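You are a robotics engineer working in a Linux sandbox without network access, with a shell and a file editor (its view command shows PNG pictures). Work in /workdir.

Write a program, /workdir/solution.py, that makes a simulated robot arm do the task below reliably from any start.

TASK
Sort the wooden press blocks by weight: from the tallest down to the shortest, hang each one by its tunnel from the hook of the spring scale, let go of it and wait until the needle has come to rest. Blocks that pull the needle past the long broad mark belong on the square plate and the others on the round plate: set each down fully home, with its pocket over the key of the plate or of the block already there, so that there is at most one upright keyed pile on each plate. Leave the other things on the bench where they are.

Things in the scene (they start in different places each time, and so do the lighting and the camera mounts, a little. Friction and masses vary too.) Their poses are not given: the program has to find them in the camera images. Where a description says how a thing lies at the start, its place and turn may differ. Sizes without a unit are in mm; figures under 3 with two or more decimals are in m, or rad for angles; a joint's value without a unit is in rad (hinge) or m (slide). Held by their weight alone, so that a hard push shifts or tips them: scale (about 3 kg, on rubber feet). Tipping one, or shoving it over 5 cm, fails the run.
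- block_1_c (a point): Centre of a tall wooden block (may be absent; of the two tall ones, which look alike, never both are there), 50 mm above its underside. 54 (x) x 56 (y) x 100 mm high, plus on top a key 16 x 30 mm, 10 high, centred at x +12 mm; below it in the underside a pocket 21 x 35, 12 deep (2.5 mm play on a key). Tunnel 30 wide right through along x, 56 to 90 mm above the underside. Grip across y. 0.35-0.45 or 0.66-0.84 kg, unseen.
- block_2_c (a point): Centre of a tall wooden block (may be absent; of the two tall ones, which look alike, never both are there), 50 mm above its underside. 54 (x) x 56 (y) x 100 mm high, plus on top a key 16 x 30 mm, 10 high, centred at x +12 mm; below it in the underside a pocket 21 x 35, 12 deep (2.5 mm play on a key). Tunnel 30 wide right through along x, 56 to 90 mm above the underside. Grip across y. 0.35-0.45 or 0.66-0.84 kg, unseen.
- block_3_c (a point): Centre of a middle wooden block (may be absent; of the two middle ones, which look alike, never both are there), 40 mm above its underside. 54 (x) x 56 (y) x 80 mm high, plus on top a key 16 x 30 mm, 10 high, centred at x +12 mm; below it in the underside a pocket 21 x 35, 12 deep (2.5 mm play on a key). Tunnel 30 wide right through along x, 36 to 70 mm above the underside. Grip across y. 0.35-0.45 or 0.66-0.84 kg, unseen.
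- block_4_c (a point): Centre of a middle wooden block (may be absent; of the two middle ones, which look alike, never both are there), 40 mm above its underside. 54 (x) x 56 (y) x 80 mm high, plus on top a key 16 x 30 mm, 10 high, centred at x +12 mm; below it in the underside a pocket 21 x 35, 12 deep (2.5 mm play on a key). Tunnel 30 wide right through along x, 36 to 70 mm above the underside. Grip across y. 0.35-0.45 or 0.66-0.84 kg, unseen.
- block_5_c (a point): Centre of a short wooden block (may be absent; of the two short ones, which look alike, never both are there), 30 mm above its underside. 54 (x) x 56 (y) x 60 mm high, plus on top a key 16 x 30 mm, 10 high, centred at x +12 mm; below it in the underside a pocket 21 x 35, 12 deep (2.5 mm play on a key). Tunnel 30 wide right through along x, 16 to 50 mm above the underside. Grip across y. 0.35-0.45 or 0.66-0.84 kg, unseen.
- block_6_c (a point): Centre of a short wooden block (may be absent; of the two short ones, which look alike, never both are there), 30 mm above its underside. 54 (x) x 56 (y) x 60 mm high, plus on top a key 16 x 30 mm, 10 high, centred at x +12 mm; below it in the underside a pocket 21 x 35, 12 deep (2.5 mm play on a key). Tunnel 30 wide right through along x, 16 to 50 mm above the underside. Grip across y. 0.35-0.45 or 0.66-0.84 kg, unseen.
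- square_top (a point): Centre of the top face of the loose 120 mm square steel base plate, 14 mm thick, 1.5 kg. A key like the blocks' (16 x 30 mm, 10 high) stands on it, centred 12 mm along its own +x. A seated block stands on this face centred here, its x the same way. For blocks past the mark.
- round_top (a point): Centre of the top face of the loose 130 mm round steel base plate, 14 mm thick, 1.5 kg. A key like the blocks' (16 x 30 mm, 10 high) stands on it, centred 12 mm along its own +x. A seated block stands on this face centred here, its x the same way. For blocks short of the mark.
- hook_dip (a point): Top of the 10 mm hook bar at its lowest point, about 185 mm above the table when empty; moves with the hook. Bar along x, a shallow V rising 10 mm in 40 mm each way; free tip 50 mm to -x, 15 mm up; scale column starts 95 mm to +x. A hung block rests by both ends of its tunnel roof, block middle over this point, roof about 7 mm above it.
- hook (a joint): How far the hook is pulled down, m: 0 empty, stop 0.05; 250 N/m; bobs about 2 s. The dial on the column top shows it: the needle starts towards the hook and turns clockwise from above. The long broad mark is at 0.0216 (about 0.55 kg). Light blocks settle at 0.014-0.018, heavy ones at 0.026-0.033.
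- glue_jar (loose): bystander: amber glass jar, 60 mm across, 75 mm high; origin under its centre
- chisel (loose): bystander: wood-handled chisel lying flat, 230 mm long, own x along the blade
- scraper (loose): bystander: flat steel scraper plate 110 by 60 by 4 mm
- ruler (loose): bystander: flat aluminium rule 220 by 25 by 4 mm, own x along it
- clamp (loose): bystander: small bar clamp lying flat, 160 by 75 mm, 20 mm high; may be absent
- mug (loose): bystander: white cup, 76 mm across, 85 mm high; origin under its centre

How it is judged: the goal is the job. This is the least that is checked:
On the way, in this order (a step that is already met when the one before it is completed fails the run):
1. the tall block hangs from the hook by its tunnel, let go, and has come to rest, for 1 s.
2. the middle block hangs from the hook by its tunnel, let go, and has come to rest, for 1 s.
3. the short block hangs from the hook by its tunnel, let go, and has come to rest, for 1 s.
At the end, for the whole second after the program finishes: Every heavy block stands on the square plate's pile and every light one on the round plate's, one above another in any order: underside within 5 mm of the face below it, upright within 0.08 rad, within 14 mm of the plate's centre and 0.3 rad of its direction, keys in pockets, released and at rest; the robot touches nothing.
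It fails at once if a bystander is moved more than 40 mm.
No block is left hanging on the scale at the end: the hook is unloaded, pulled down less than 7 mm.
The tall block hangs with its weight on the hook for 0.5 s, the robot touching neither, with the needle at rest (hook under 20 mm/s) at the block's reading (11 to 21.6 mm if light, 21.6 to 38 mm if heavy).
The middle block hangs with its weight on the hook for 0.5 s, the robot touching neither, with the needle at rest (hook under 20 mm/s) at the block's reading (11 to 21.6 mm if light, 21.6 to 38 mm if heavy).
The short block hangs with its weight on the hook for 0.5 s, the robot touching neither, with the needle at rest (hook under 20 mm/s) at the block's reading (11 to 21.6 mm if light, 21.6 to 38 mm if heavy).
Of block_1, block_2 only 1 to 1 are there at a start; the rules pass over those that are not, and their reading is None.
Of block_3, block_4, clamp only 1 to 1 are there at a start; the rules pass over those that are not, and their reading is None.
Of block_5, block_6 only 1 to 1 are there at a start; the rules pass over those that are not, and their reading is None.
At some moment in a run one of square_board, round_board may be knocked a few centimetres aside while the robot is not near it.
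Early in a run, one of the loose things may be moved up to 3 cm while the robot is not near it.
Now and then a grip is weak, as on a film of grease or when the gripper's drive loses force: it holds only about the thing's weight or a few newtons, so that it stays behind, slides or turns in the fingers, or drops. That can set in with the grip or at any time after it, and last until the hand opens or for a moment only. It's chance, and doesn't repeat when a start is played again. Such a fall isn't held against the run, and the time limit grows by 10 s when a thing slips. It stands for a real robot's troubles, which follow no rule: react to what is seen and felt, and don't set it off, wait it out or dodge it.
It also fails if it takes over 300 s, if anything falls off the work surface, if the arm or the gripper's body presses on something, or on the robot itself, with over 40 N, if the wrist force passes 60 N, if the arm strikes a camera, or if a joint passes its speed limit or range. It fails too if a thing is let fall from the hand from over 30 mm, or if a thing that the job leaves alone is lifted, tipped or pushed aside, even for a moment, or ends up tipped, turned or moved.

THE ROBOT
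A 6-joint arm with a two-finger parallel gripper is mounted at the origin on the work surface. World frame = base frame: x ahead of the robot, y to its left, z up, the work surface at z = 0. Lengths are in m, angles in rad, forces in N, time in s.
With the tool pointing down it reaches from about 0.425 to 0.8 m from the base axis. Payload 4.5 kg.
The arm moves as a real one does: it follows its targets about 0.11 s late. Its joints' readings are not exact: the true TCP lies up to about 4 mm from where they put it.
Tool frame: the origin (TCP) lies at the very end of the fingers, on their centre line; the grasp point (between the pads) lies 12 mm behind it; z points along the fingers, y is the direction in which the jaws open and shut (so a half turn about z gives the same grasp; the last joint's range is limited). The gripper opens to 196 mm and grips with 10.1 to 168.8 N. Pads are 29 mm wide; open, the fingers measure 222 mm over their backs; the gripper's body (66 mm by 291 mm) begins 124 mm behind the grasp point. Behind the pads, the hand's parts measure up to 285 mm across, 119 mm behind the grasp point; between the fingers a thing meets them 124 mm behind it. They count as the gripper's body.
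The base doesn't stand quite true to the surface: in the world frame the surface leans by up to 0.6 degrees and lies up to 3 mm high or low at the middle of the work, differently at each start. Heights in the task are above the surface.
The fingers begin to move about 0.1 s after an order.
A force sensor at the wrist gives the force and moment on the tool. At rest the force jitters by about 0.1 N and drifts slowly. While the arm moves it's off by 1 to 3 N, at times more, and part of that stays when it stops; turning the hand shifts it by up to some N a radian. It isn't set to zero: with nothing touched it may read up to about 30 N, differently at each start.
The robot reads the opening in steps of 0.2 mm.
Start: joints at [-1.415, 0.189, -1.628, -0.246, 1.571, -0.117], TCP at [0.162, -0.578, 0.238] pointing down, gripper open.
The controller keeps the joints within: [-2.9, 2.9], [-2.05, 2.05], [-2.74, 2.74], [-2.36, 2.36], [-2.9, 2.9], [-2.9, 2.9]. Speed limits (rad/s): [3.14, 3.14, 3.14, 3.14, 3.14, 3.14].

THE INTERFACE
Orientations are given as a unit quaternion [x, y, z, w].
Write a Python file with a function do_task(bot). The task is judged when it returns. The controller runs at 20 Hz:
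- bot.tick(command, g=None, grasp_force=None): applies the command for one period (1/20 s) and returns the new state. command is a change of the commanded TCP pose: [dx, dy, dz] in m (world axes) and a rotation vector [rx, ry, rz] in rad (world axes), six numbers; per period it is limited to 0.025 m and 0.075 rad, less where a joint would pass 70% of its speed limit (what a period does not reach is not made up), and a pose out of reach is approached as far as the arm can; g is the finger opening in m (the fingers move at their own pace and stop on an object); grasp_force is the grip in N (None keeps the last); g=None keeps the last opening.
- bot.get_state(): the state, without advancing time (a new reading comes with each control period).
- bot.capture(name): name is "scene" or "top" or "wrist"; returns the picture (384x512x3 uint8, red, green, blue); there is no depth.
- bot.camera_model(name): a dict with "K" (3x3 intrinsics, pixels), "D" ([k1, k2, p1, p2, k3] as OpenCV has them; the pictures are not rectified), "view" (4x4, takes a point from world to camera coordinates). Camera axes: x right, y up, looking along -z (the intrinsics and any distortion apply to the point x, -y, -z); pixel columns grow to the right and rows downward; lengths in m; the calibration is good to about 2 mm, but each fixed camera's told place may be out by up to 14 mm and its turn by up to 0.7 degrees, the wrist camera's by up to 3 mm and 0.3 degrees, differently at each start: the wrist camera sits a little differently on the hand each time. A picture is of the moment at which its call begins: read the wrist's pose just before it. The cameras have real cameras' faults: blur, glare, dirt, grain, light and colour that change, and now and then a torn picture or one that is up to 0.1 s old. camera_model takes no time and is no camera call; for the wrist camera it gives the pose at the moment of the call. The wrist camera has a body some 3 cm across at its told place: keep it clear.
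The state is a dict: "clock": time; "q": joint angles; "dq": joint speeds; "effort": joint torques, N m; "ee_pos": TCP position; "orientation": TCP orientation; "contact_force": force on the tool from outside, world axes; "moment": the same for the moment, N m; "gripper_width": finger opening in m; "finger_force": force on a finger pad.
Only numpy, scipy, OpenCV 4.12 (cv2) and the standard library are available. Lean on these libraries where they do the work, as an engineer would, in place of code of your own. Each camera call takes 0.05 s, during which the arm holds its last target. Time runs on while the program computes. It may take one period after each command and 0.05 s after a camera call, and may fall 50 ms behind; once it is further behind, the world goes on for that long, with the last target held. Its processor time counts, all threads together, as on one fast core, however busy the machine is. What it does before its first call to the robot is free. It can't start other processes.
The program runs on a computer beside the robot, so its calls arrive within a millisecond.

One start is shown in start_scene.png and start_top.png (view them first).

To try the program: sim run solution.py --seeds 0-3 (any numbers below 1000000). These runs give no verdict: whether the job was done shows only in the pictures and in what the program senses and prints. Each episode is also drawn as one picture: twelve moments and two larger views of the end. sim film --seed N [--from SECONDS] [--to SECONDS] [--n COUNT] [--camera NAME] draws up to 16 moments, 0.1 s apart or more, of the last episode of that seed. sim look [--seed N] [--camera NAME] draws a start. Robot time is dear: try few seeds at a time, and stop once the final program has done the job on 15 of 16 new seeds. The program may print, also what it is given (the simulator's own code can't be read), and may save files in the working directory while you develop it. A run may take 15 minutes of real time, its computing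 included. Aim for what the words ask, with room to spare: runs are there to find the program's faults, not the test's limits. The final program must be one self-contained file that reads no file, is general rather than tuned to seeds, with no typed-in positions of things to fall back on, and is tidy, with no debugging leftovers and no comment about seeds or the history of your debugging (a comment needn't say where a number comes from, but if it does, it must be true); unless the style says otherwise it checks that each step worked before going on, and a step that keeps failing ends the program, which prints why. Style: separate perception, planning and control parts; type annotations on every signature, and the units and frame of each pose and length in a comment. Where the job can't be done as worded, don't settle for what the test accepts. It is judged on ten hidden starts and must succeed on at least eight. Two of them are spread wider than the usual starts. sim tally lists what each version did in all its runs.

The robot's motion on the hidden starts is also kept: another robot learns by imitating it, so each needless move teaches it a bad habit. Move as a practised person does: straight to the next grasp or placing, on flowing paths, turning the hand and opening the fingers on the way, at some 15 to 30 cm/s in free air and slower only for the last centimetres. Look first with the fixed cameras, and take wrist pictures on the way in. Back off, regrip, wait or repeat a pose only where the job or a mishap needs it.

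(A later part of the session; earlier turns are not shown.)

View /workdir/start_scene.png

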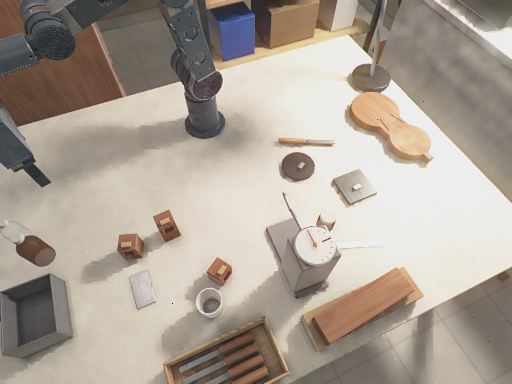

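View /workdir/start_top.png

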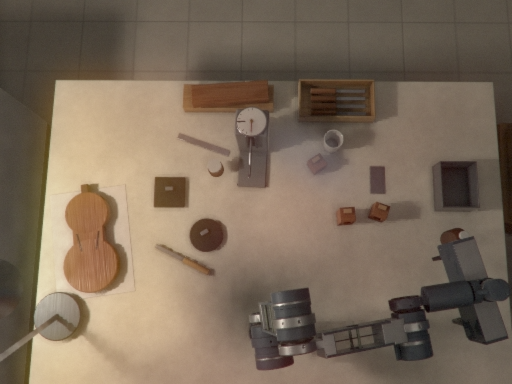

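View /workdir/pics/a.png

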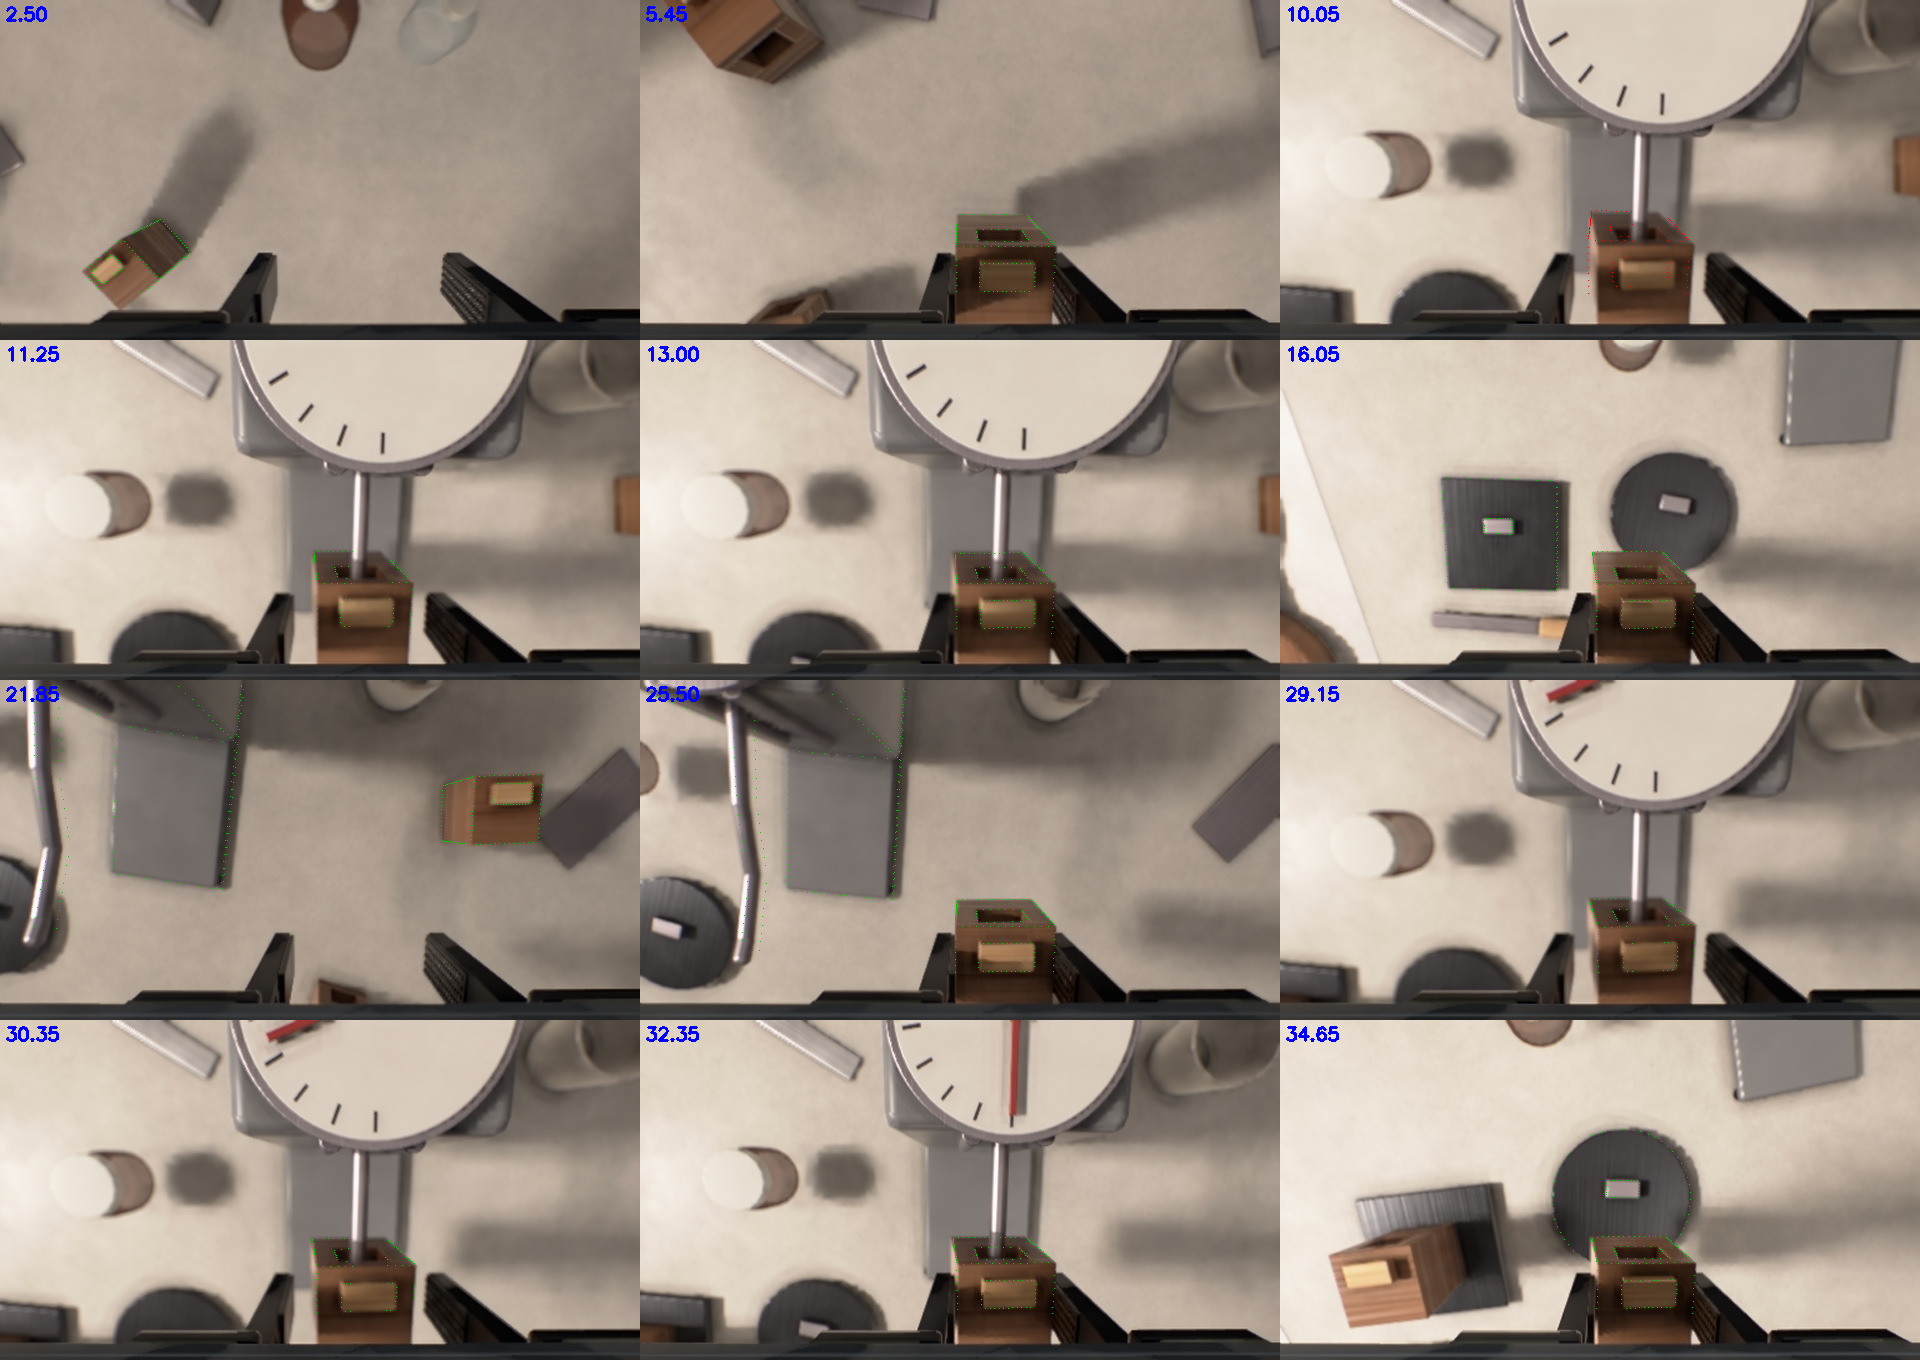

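```bash
cd /workdir; cat > dev/ba.py <<'E'
exec(open('/workdir/dev/common.py').read())
P0=dict(bx0=-.045,bx1=.215,by=.055,bz0=-.002,bz1=.006,cx0=.095,cx1=.195,cy=.054,cz=.222,dx=.146,dz=.231,dr=.052,r0=.0155,r1=.0101,r2=.01,r3=.01,ma=1.49,br=.005)
def shape(v):
    p=type('P',(),dict(zip(P0,v)))
    base=((p.bx0,-p.by,p.bz0),(p.bx1,p.by,p.bz1));col=((p.cx0,-p.cy,p.bz1),(p.cx1,p.cy,p.cz));D=np.array([p.dx,0,p.dz])
    e=[box_edges(base,DARK,.007),box_edges(col,PLAIN,.012),ring_edge(D,p.dr,Z,BRIGHT,.006*p.dr/.052)]
    bar=[(x,0,.18+r) for x,r in((-.05,p.r0),(-.04,p.r1),(0,0),(.04,p.r2),(.09,p.r3))];mk=np.array([-np.cos(p.ma),np.sin(p.ma),0])
    for s in(-1,1):
        e+=[line_edge(a,b,(Z,Z),PLAIN,.005,s*p.br) for a,b in itertools.pairwise(bar)];e.append(line_edge(D+.023*mk,D+.05*mk,(Z,Z),PLAIN,.004,s*.002))
    return Shape(np.concatenate(e),boxes(base,col,(D-(.036,.036,.008),D+(.036,.036,0)),((-.055,-.005,.175),(.095,.005,.2))),0)
F=[];poses=[]
log,sh=pickle.load(open('data/p1.pkl','rb'));poses.append(make_pose((.5608,-.0335,.003),-.195*Z))
for n,s,m,im in sh:
    if n=='wrist': F.append((0,mkview(m,im),np.zeros(3),hand_boxes(s['gripper_width']).placed(hand_pose(s))))
for seed in sys.argv[1:]:
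    t,shots,ev=load(seed);E=[e for e in ev if e['name']=='scale' and e['m'] and e['ok']]
    for e in E: F.append((len(poses),evview(seed,shots,e),e['vel'],Boxes(*e['screens'])))
    poses.append(E[-1]['pose'])
v=np.array(list(P0.values()));lat=0;nP=len(v);nR=len(poses);fs=np.zeros((len(F),3));N=nP+1+6*nR+3*len(F)
def pts(S,view,pose):
    eye=(view.camera[:3,3]-pose[:3,3])@pose[:3,:3];e=S.edges
    return transform(pose,e['point']+e['radius'][:,None]*unit(np.cross(e['tangent'],unit(eye-e['point']))))
from scipy.spatial import cKDTree
for reach in [5,5,4,4,3,3,2.5,2,2,2,1.5,1.5,1.5]:
    S=shape(v);dS=[shape(v+1e-7*np.eye(nP)[k]) for k in range(nP)];H=np.zeros((N,N));g=np.zeros(N);sc=[];V=[]
    for f,(r,view,vel,scr) in enumerate(F):
        view=view._replace(camera=nudged(view.camera,-vel*lat-fs[f]));V.append(view);o=outline(view,S,poses[r],scr)
        if len(o.points)<20: continue
        off,su=nearest_edges(view,o,reach);A=pts(S,view,poses[r]);ix=cKDTree(A).query(o.points)[1]
        sl=((view.project(o.points+1e-4*np.eye(3)[:,None])-o.pixels)*o.normals).sum(2).T/1e-4
        J=np.zeros((len(ix),N))
        for k in range(nP): J[:,k]=((pts(dS[k],view,poses[r])-A)[ix]*sl).sum(1)/1e-7
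        J[:,nP]=sl@vel;J[:,nP+1+6*r:nP+7+6*r]=np.c_[sl,np.cross(o.points-poses[r][:3,3],sl)];c=nP+1+6*nR+3*f;J[:,c:c+3]=sl
        w=su/(1+(off/(.5*reach))**2);H+=J.T*w@J;g+=J.T@(w*off);sc.append(np.mean(su*np.exp(-.5*(off/.6)**2)))
    pr=np.r_[np.full(nP-2,.003),.1,.001,.02,np.full(6*nR,.02),np.full(3*len(F),.0005)]**-2.;g[nP+1+6*nR:]-=fs.ravel()/.0005**2
    d=np.linalg.solve(H+np.diag(pr),g);v+=d[:nP];lat+=d[nP];fs+=d[nP+1+6*nR:].reshape(-1,3)
    poses=[nudged(p,*np.split(d[nP+1+6*r:nP+7+6*r],2)) for r,p in enumerate(poses)]
    print(reach,np.mean(sc).round(3),end='; ')
print('\n',dict(zip(P0,v.round(4).tolist())),lat)
for p in poses: print(difference(p,np.eye(4)))
L=[draw(V[f],[(S,poses[F[f][0]])],2,F[f][3])[:520,:800] for f in (1,3,7,12,16,19)]
cv2.imwrite('pics/a.png',np.vstack([np.hstack(L[k:k+2]) for k in (0,2,4)]))
E
python3 dev/ba.py 3 4
cat > dev/tk.py <<'E'
exec(open('/workdir/dev/common.py').read())
ticks,shots,ev=load(sys.argv[1]);t0,t1=map(float,sys.argv[2:4]);f0=ticks[0][2]['contact_force'];m0=ticks[0][2]['moment'];st=int(sys.argv[4]) if len(sys.argv)>4 else 1
for (_,_,a),(c,g,s) in list(itertools.pairwise(ticks))[::st]:
    if t0<=s['clock']<=t1: print('%.2f'%s['clock'],'%6.1f %6.1f %6.1f'%tuple(s['ee_pos']*1e3),'v%3.0f'%(np.linalg.norm(s['ee_pos']-a['ee_pos'])/(s['clock']-a['clock'])*1e3),'F %5.1f %5.1f %5.1f'%tuple(s['contact_force']-f0),'w%.1f f%.0f'%(s['gripper_width']*1e3,s['finger_force']))
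E
python3 dev/tk.py 3 3.9 10; python3 dev/tk.py 3 17 19.2
```

View /workdir/pics/a.png

```text
5 0.274; 5 0.333; 4 0.389; 4 0.407; 3 0.442; 3 0.475; 2.5 0.517; 2 0.548; 2 0.567; 2 0.578; 1.5 0.588; 1.5 0.594; 1.5 0.596; 
 {'bx0': -0.0461, 'bx1': 0.2148, 'by': 0.0521, 'bz0': -0.0062, 'bz1': 0.0089, 'cx0': 0.0946, 'cx1': 0.1936, 'cy': 0.0554, 'cz': 0.2239, 'dx': 0.1439, 'dz': 0.231, 'dr': 0.0531, 'r0': 0.0128, 'r1': 0.0093, 'r2': 0.0099, 'r3': 0.0129, 'ma': 1.5148, 'br': 0.003} 0.004313378887688567
[ 0.563  -0.0326  0.0038  0.0006 -0.0002 -0.2017]
[ 0.5434  0.0207  0.0021  0.0095 -0.0093  0.0345]
[ 0.5971  0.0984  0.0028  0.0055  0.0071 -0.1623]
3.90  402.2 -370.9  120.5 v116 F  -0.1   0.1   0.4 w84.1 f0
3.95  402.3 -371.1  114.3 v123 F  -0.2   0.2   0.9 w84.1 f0
4.00  402.2 -371.2  107.6 v135 F   0.2  -1.4   0.8 w84.1 f0
4.05  402.2 -371.2  100.5 v141 F  -0.6  -0.7   0.1 w84.1 f0
4.10  402.0 -371.1   93.8 v134 F  -0.1  -0.3  -0.6 w84.1 f0
4.15  401.9 -371.0   87.9 v119 F   0.3  -0.1  -1.9 w84.1 f0
4.20  401.9 -371.0   82.7 v104 F   1.4   0.4  -1.2 w84.1 f0
4.25  401.9 -371.0   78.2 v 91 F   0.0  -0.7  -0.6 w84.1 f0
4.30  401.9 -371.1   74.0 v 84 F   0.2  -0.1  -0.4 w84.1 f0
4.35  401.9 -371.1   70.2 v 76 F  -0.5  -1.0  -1.4 w84.1 f0
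4.40  401.8 -371.1   67.1 v 61 F  -0.3  -0.2  -1.0 w84.1 f0
4.45  401.7 -371.2   65.1 v 41 F  -1.0   0.1  -0.6 w84.1 f0
4.50  401.6 -371.3   63.9 v 23 F  -0.8   0.1  -0.8 w84.1 f0
4.55  401.6 -371.5   63.5 v  9 F  -0.6   0.2  -0.3 w84.1 f0
4.60  401.6 -371.7   63.5 v  4 F  -0.5  -0.1  -0.1 w79.2 f0
4.65  401.6 -371.8   63.4 v  2 F  -0.5   0.1  -0.0 w70.3 f0
4.70  401.6 -371.8   63.4 v  2 F  -0.5   0.1   0.0 w59.9 f0
4.75  401.5 -371.9   63.4 v  2 F   0.0   0.6   0.8 w55.9 f40
4.80  401.5 -371.9   63.4 v  0 F   0.2   0.6   0.2 w55.9 f40
4.85  401.6 -371.9   63.4 v  0 F  -0.2   0.9   1.6 w55.9 f40
4.95  401.6 -371.9   63.4 v  0 F  -0.8   1.5   2.9 w55.9 f40
5.00  401.6 -371.9   63.4 v  1 F  -0.8   1.5   2.8 w55.9 f40
5.05  401.5 -371.9   63.5 v  1 F   2.1  -1.7  -0.3 w55.9 f40
5.15  400.0 -370.2   63.8 v 24 F  -0.2   0.2 -11.0 w55.9 f40
5.20  399.5 -369.6   66.1 v 48 F  -1.5   0.8 -11.9 w55.9 f40
5.25  399.8 -369.9   70.8 v 95 F   0.1  -1.2  -9.2 w55.9 f40
5.30  400.3 -370.6   76.6 v116 F   0.8  -0.3  -9.9 w55.9 f40
5.35  400.6 -370.9   82.8 v126 F   0.8  -0.1  -8.9 w55.9 f40
5.40  400.8 -371.1   89.9 v142 F   0.1   0.6  -9.1 w55.9 f40
5.45  400.7 -371.1   98.2 v165 F   0.7  -0.6 -10.8 w55.9 f40
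5.55  401.4 -371.9  117.5 v193 F   2.3  -2.0  -9.3 w55.9 f40
5.60  401.2 -371.6  126.1 v173 F  -0.3   0.6 -10.3 w55.9 f40
5.65  401.0 -371.4  136.1 v200 F   0.0   0.7  -7.4 w55.9 f40
5.70  401.1 -371.5  146.5 v208 F  -0.9   1.4  -6.1 w55.9 f40
5.75  401.2 -371.2  156.3 v197 F   0.3  -1.5  -5.6 w55.9 f40
5.80  401.3 -368.9  164.9 v177 F  -1.0  -6.3  -6.9 w55.9 f40
5.85  401.7 -362.4  171.8 v190 F  -2.0  -7.8  -5.5 w55.9 f40
5.90  403.0 -350.8  176.6 v252 F  -2.5  -1.0  -4.6 w55.9 f40
5.95  404.1 -337.2  178.8 v277 F   0.5   0.8  -6.0 w55.9 f40
6.00  404.9 -323.8  179.5 v270 F  -2.3   0.4  -8.9 w55.9 f40
6.05  405.6 -310.8  179.7 v259 F  -1.5  -1.0  -6.9 w55.9 f40
6.10  406.4 -298.2  180.0 v254 F   0.2  -1.0  -8.1 w55.9 f40
6.15  407.2 -285.4  180.3 v256 F  -1.8  -4.9  -9.1 w55.9 f40
6.25  409.2 -260.2  180.8 v253 F  -1.5  -0.8  -8.6 w55.9 f40
6.30  409.8 -249.2  181.2 v220 F  -2.0  -1.7  -7.8 w55.9 f40
6.35  410.7 -236.3  181.6 v259 F  -0.8   2.4  -9.1 w55.9 f40
6.40  411.6 -223.5  181.9 v257 F   0.9   2.3 -10.5 w55.9 f40
6.45  412.4 -210.9  182.2 v253 F   0.4  -0.7  -8.7 w55.9 f40
6.50  413.3 -198.1  182.5 v256 F  -1.8  -4.1  -7.7 w55.9 f40
6.60  415.2 -173.0  183.0 v252 F  -0.4  -2.6  -6.5 w55.9 f40
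6.65  415.8 -162.1  183.4 v219 F  -0.3  -0.5  -9.4 w55.9 f40
6.70  416.7 -149.2  183.8 v258 F  -0.8   2.2  -8.9 w55.9 f40
6.75  417.6 -136.3  184.0 v257 F   1.2   1.7  -7.3 w55.9 f40
6.80  418.4 -123.8  184.3 v252 F   0.3   0.3  -9.5 w55.9 f40
6.85  419.3 -111.0  184.6 v257 F  -1.1  -3.3  -9.8 w55.9 f40
6.95  421.1  -85.8  185.3 v252 F  -1.0  -1.8  -9.7 w55.9 f40
7.00  421.7  -74.9  185.8 v219 F   0.5  -2.8  -8.9 w55.9 f40
7.05  422.6  -61.9  186.6 v261 F   1.4   0.1  -7.5 w55.9 f40
7.10  423.2  -48.9  187.2 v260 F   1.4   1.1  -9.2 w55.9 f40
7.15  423.7  -36.1  187.8 v256 F   1.3   0.6 -11.3 w55.9 f40
7.20  424.6  -23.6  188.8 v251 F  -0.7  -2.0  -9.9 w55.9 f40
7.30  427.4   -2.1  191.5 v219 F  -1.7   1.0  -8.2 w55.9 f40
7.35  429.4    4.5  192.2 v138 F  -2.9   2.2  -7.3 w55.9 f40
7.45  435.5   12.1  192.3 v 98 F  -1.0   2.2  -7.9 w55.9 f40
7.50  438.4   13.1  192.3 v 62 F  -0.4   0.6  -8.1 w55.9 f40
7.55  442.0   13.6  192.2 v 72 F  -0.3  -0.3  -9.1 w55.9 f40
7.60  445.8   13.9  192.0 v 76 F  -0.7  -0.3  -7.8 w55.9 f40
7.65  449.4   14.1  191.7 v 74 F  -1.1  -0.3  -8.0 w55.9 f40
7.70  453.2   14.3  191.4 v 75 F  -0.8  -0.6  -8.5 w55.9 f40
7.75  457.0   14.5  191.1 v 77 F  -1.3  -0.0  -8.5 w55.9 f40
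7.80  460.9   14.7  190.8 v 79 F  -1.4  -1.8  -7.8 w55.9 f40
7.85  465.0   14.8  190.5 v 81 F  -1.2  -1.6  -7.8 w55.9 f40
7.90  468.9   15.0  190.2 v 80 F  -1.5  -0.7  -6.8 w55.9 f40
7.95  473.0   15.1  189.9 v 81 F  -0.9   0.3  -7.4 w55.9 f40
8.00  476.9   15.3  189.5 v 79 F  -1.3  -0.2  -8.2 w55.9 f40
8.05  480.8   15.4  189.2 v 78 F  -0.2  -0.6  -8.0 w55.9 f40
8.10  484.7   15.5  188.8 v 78 F  -0.4  -0.2  -8.0 w55.9 f40
8.15  488.6   15.6  188.5 v 78 F  -0.7  -0.3  -8.0 w55.9 f40
8.20  492.4   15.8  188.1 v 78 F  -1.8  -0.9  -8.6 w55.9 f40
8.25  496.3   15.9  187.7 v 77 F  -1.4   0.5  -8.4 w55.9 f40
8.30  500.2   16.0  187.4 v 78 F  -1.4   0.3  -6.9 w55.9 f40
8.35  504.0   16.1  187.0 v 77 F  -0.1  -0.2  -7.6 w55.9 f40
8.40  507.8   16.3  186.6 v 78 F  -1.3  -1.5  -8.0 w55.9 f40
8.45  511.5   16.3  186.0 v 75 F  -1.4  -0.4  -9.6 w55.9 f40
8.50  515.2   16.5  185.2 v 76 F  -0.8  -0.0  -9.2 w55.9 f40
8.55  519.5   16.6  184.9 v 86 F   0.2  -0.1  -8.5 w55.9 f40
8.60  523.8   16.7  184.6 v 86 F   0.0   0.2  -7.5 w55.9 f40
8.65  527.8   16.9  184.0 v 82 F   0.0   0.8  -7.4 w55.9 f40
8.70  531.7   17.0  183.3 v 79 F  -0.2   0.2  -8.0 w55.9 f40
8.75  535.4   17.2  182.5 v 76 F  -0.3   0.5  -8.5 w55.9 f40
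8.80  538.6   17.3  181.3 v 68 F   0.0   0.1  -7.7 w55.9 f40
8.85  540.9   17.4  179.7 v 58 F   0.3   0.2  -7.6 w55.9 f40
8.90  542.5   17.4  177.6 v 52 F   0.4  -0.6  -8.7 w55.9 f40
8.95  543.6   17.4  175.4 v 49 F   0.9  -0.1  -7.4 w55.9 f40
9.00  544.0   17.4  172.6 v 56 F   0.8  -0.7  -7.8 w55.9 f40
9.05  543.9   17.5  169.5 v 62 F   0.1   0.9  -8.7 w55.9 f40
9.10  543.8   17.5  166.3 v 64 F   0.5   0.3  -8.0 w55.9 f40
9.15  543.7   17.5  163.2 v 62 F   0.2  -0.3  -7.0 w55.9 f40
9.20  543.7   17.5  160.2 v 60 F  -0.5   0.1  -5.8 w55.9 f40
9.25  543.7   17.5  157.3 v 59 F  -0.7   0.2  -4.8 w55.9 f40
9.30  543.8   17.5  154.4 v 57 F  -0.9  -0.5  -4.1 w55.9 f40
9.35  543.7   17.5  151.6 v 57 F  -0.9   0.0  -4.5 w55.9 f40
9.40  543.7   17.5  149.1 v 49 F  -0.8  -0.2  -4.1 w55.9 f40
9.45  543.6   17.5  147.3 v 37 F  -1.1  -0.4  -3.6 w55.9 f40
9.50  543.5   17.5  146.1 v 23 F  -0.1  -0.7  -3.0 w55.9 f40
9.55  543.5   17.5  145.6 v 10 F  -0.5  -0.3  -2.7 w55.9 f40
9.60  543.6   17.5  145.4 v  4 F  -0.7  -0.1  -2.6 w55.9 f40
9.65  543.6   17.5  145.4 v  2 F  -0.6  -0.1  -2.6 w55.9 f40
9.70  543.6   17.5  145.3 v  1 F  -0.5  -0.1  -2.5 w55.9 f40
9.75  543.6   17.5  145.4 v  2 F  -0.2  -0.1  -0.0 w60.7 f0
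9.80  543.6   17.5  145.4 v  1 F  -0.6  -0.1  -0.2 w69.5 f0
9.85  543.6   17.5  145.4 v  1 F  -0.5  -0.1  -0.2 w78.5 f0
10.00  543.6   17.5  145.3 v  0 F  -0.5  -0.1  -0.3 w83.7 f0
17.00  364.4  383.5  146.8 v104 F  -1.1  -0.9  -8.7 w56.4 f39
17.05  365.4  383.4  142.4 v 90 F  -0.7   0.8  -5.5 w56.4 f40
17.15  367.2  382.4  132.6 v101 F  -0.4   0.5 -10.6 w56.4 f39
17.20  367.8  382.1  129.2 v 69 F  -0.4   0.3  -8.9 w56.4 f39
17.25  368.9  381.9  126.2 v 65 F  -0.4  -0.8  -9.8 w56.4 f39
17.30  370.2  381.7  123.3 v 63 F  -0.7  -0.4  -9.8 w56.4 f39
17.35  371.9  381.4  120.9 v 60 F  -1.3  -0.4  -8.7 w56.4 f39
17.40  374.1  380.9  118.6 v 65 F  -1.3  -0.3  -9.3 w56.4 f39
17.45  377.0  380.5  116.5 v 71 F  -1.1  -0.4  -9.9 w56.4 f39
17.50  380.4  380.2  114.8 v 78 F  -1.0  -0.5  -9.4 w56.4 f39
17.55  384.2  380.1  113.2 v 81 F  -1.3  -0.2  -8.2 w56.4 f39
17.60  388.0  379.9  111.7 v 82 F  -0.8   0.7  -8.2 w56.4 f39
17.65  391.8  379.8  110.1 v 82 F  -0.1  -0.6  -8.5 w56.4 f39
17.70  395.4  379.6  108.4 v 81 F   1.1   0.7  -7.3 w56.4 f39
17.75  399.0  379.4  106.8 v 80 F   0.6  -0.5  -8.1 w56.4 f39
17.80  402.5  379.2  105.1 v 76 F   0.7   0.3  -7.6 w56.4 f39
17.85  405.4  379.0  103.5 v 67 F  -0.6   1.5  -8.3 w56.4 f39
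17.90  407.6  378.8  102.1 v 52 F  -0.2  -0.2  -9.0 w56.4 f39
17.95  408.9  378.7  100.8 v 37 F   0.1   0.0  -8.5 w56.4 f39
18.00  409.6  378.8   99.8 v 25 F   0.1  -0.3  -8.7 w56.4 f39
18.05  410.2  379.1   99.1 v 19 F  -0.3  -0.2  -8.1 w56.4 f39
18.10  410.5  379.2   98.4 v 17 F  -0.9   0.2  -7.8 w56.4 f40
18.15  410.4  379.2   97.3 v 21 F   0.2  -0.9  -7.9 w56.4 f39
18.20  410.3  379.1   96.2 v 23 F   0.1  -0.9  -8.3 w56.4 f39
18.25  410.2  379.0   95.0 v 24 F   0.3   0.0  -8.3 w56.4 f39
18.30  410.1  379.0   94.0 v 21 F   0.1   0.5  -7.8 w56.4 f39
18.35  410.0  378.9   92.9 v 22 F   0.0   0.3  -8.0 w56.4 f39
18.40  410.1  378.9   91.9 v 21 F  -0.6  -0.2  -8.2 w56.4 f39
18.45  410.0  378.9   90.8 v 21 F  -0.3   0.1  -8.2 w56.4 f39
18.50  410.0  378.9   89.8 v 21 F   0.4  -0.2  -8.1 w56.4 f39
18.55  410.0  378.9   88.8 v 20 F   0.3   0.3  -8.4 w56.4 f39
18.60  409.9  378.9   87.8 v 21 F  -0.0   0.4  -8.3 w56.4 f39
18.65  409.9  378.9   86.8 v 20 F  -0.4   0.5  -8.3 w56.4 f39
18.70  409.9  378.8   85.7 v 21 F  -0.9   0.9  -8.8 w56.4 f39
18.75  409.9  378.9   84.8 v 19 F  -0.7   0.3  -8.7 w56.4 f39
18.80  410.1  379.0   84.0 v 15 F  -3.2  -1.0   2.0 w56.4 f40
18.85  410.8  379.5   84.0 v 17 F  -1.8  -0.7   1.7 w56.4 f40
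18.90  410.8  379.5   84.0 v  0 F  -0.8   0.5  -0.2 w56.4 f40
18.95  410.7  379.5   84.0 v  3 F   0.4   1.7  -1.7 w56.4 f40
19.00  410.4  379.3   83.9 v  6 F  -0.5   0.1  -0.5 w61.1 f0
19.05  410.3  379.1   83.7 v  5 F  -0.5   0.2  -0.5 w70.2 f0
19.10  410.2  379.1   83.8 v  2 F  -0.5   0.0  -0.5 w78.8 f0
19.15  410.2  379.1   83.9 v  2 F  -0.4   0.1  -0.6 w82.2 f0
19.20  410.2  379.1   84.0 v  3 F  -0.3  -0.1  -0.8 w83.4 f0
```

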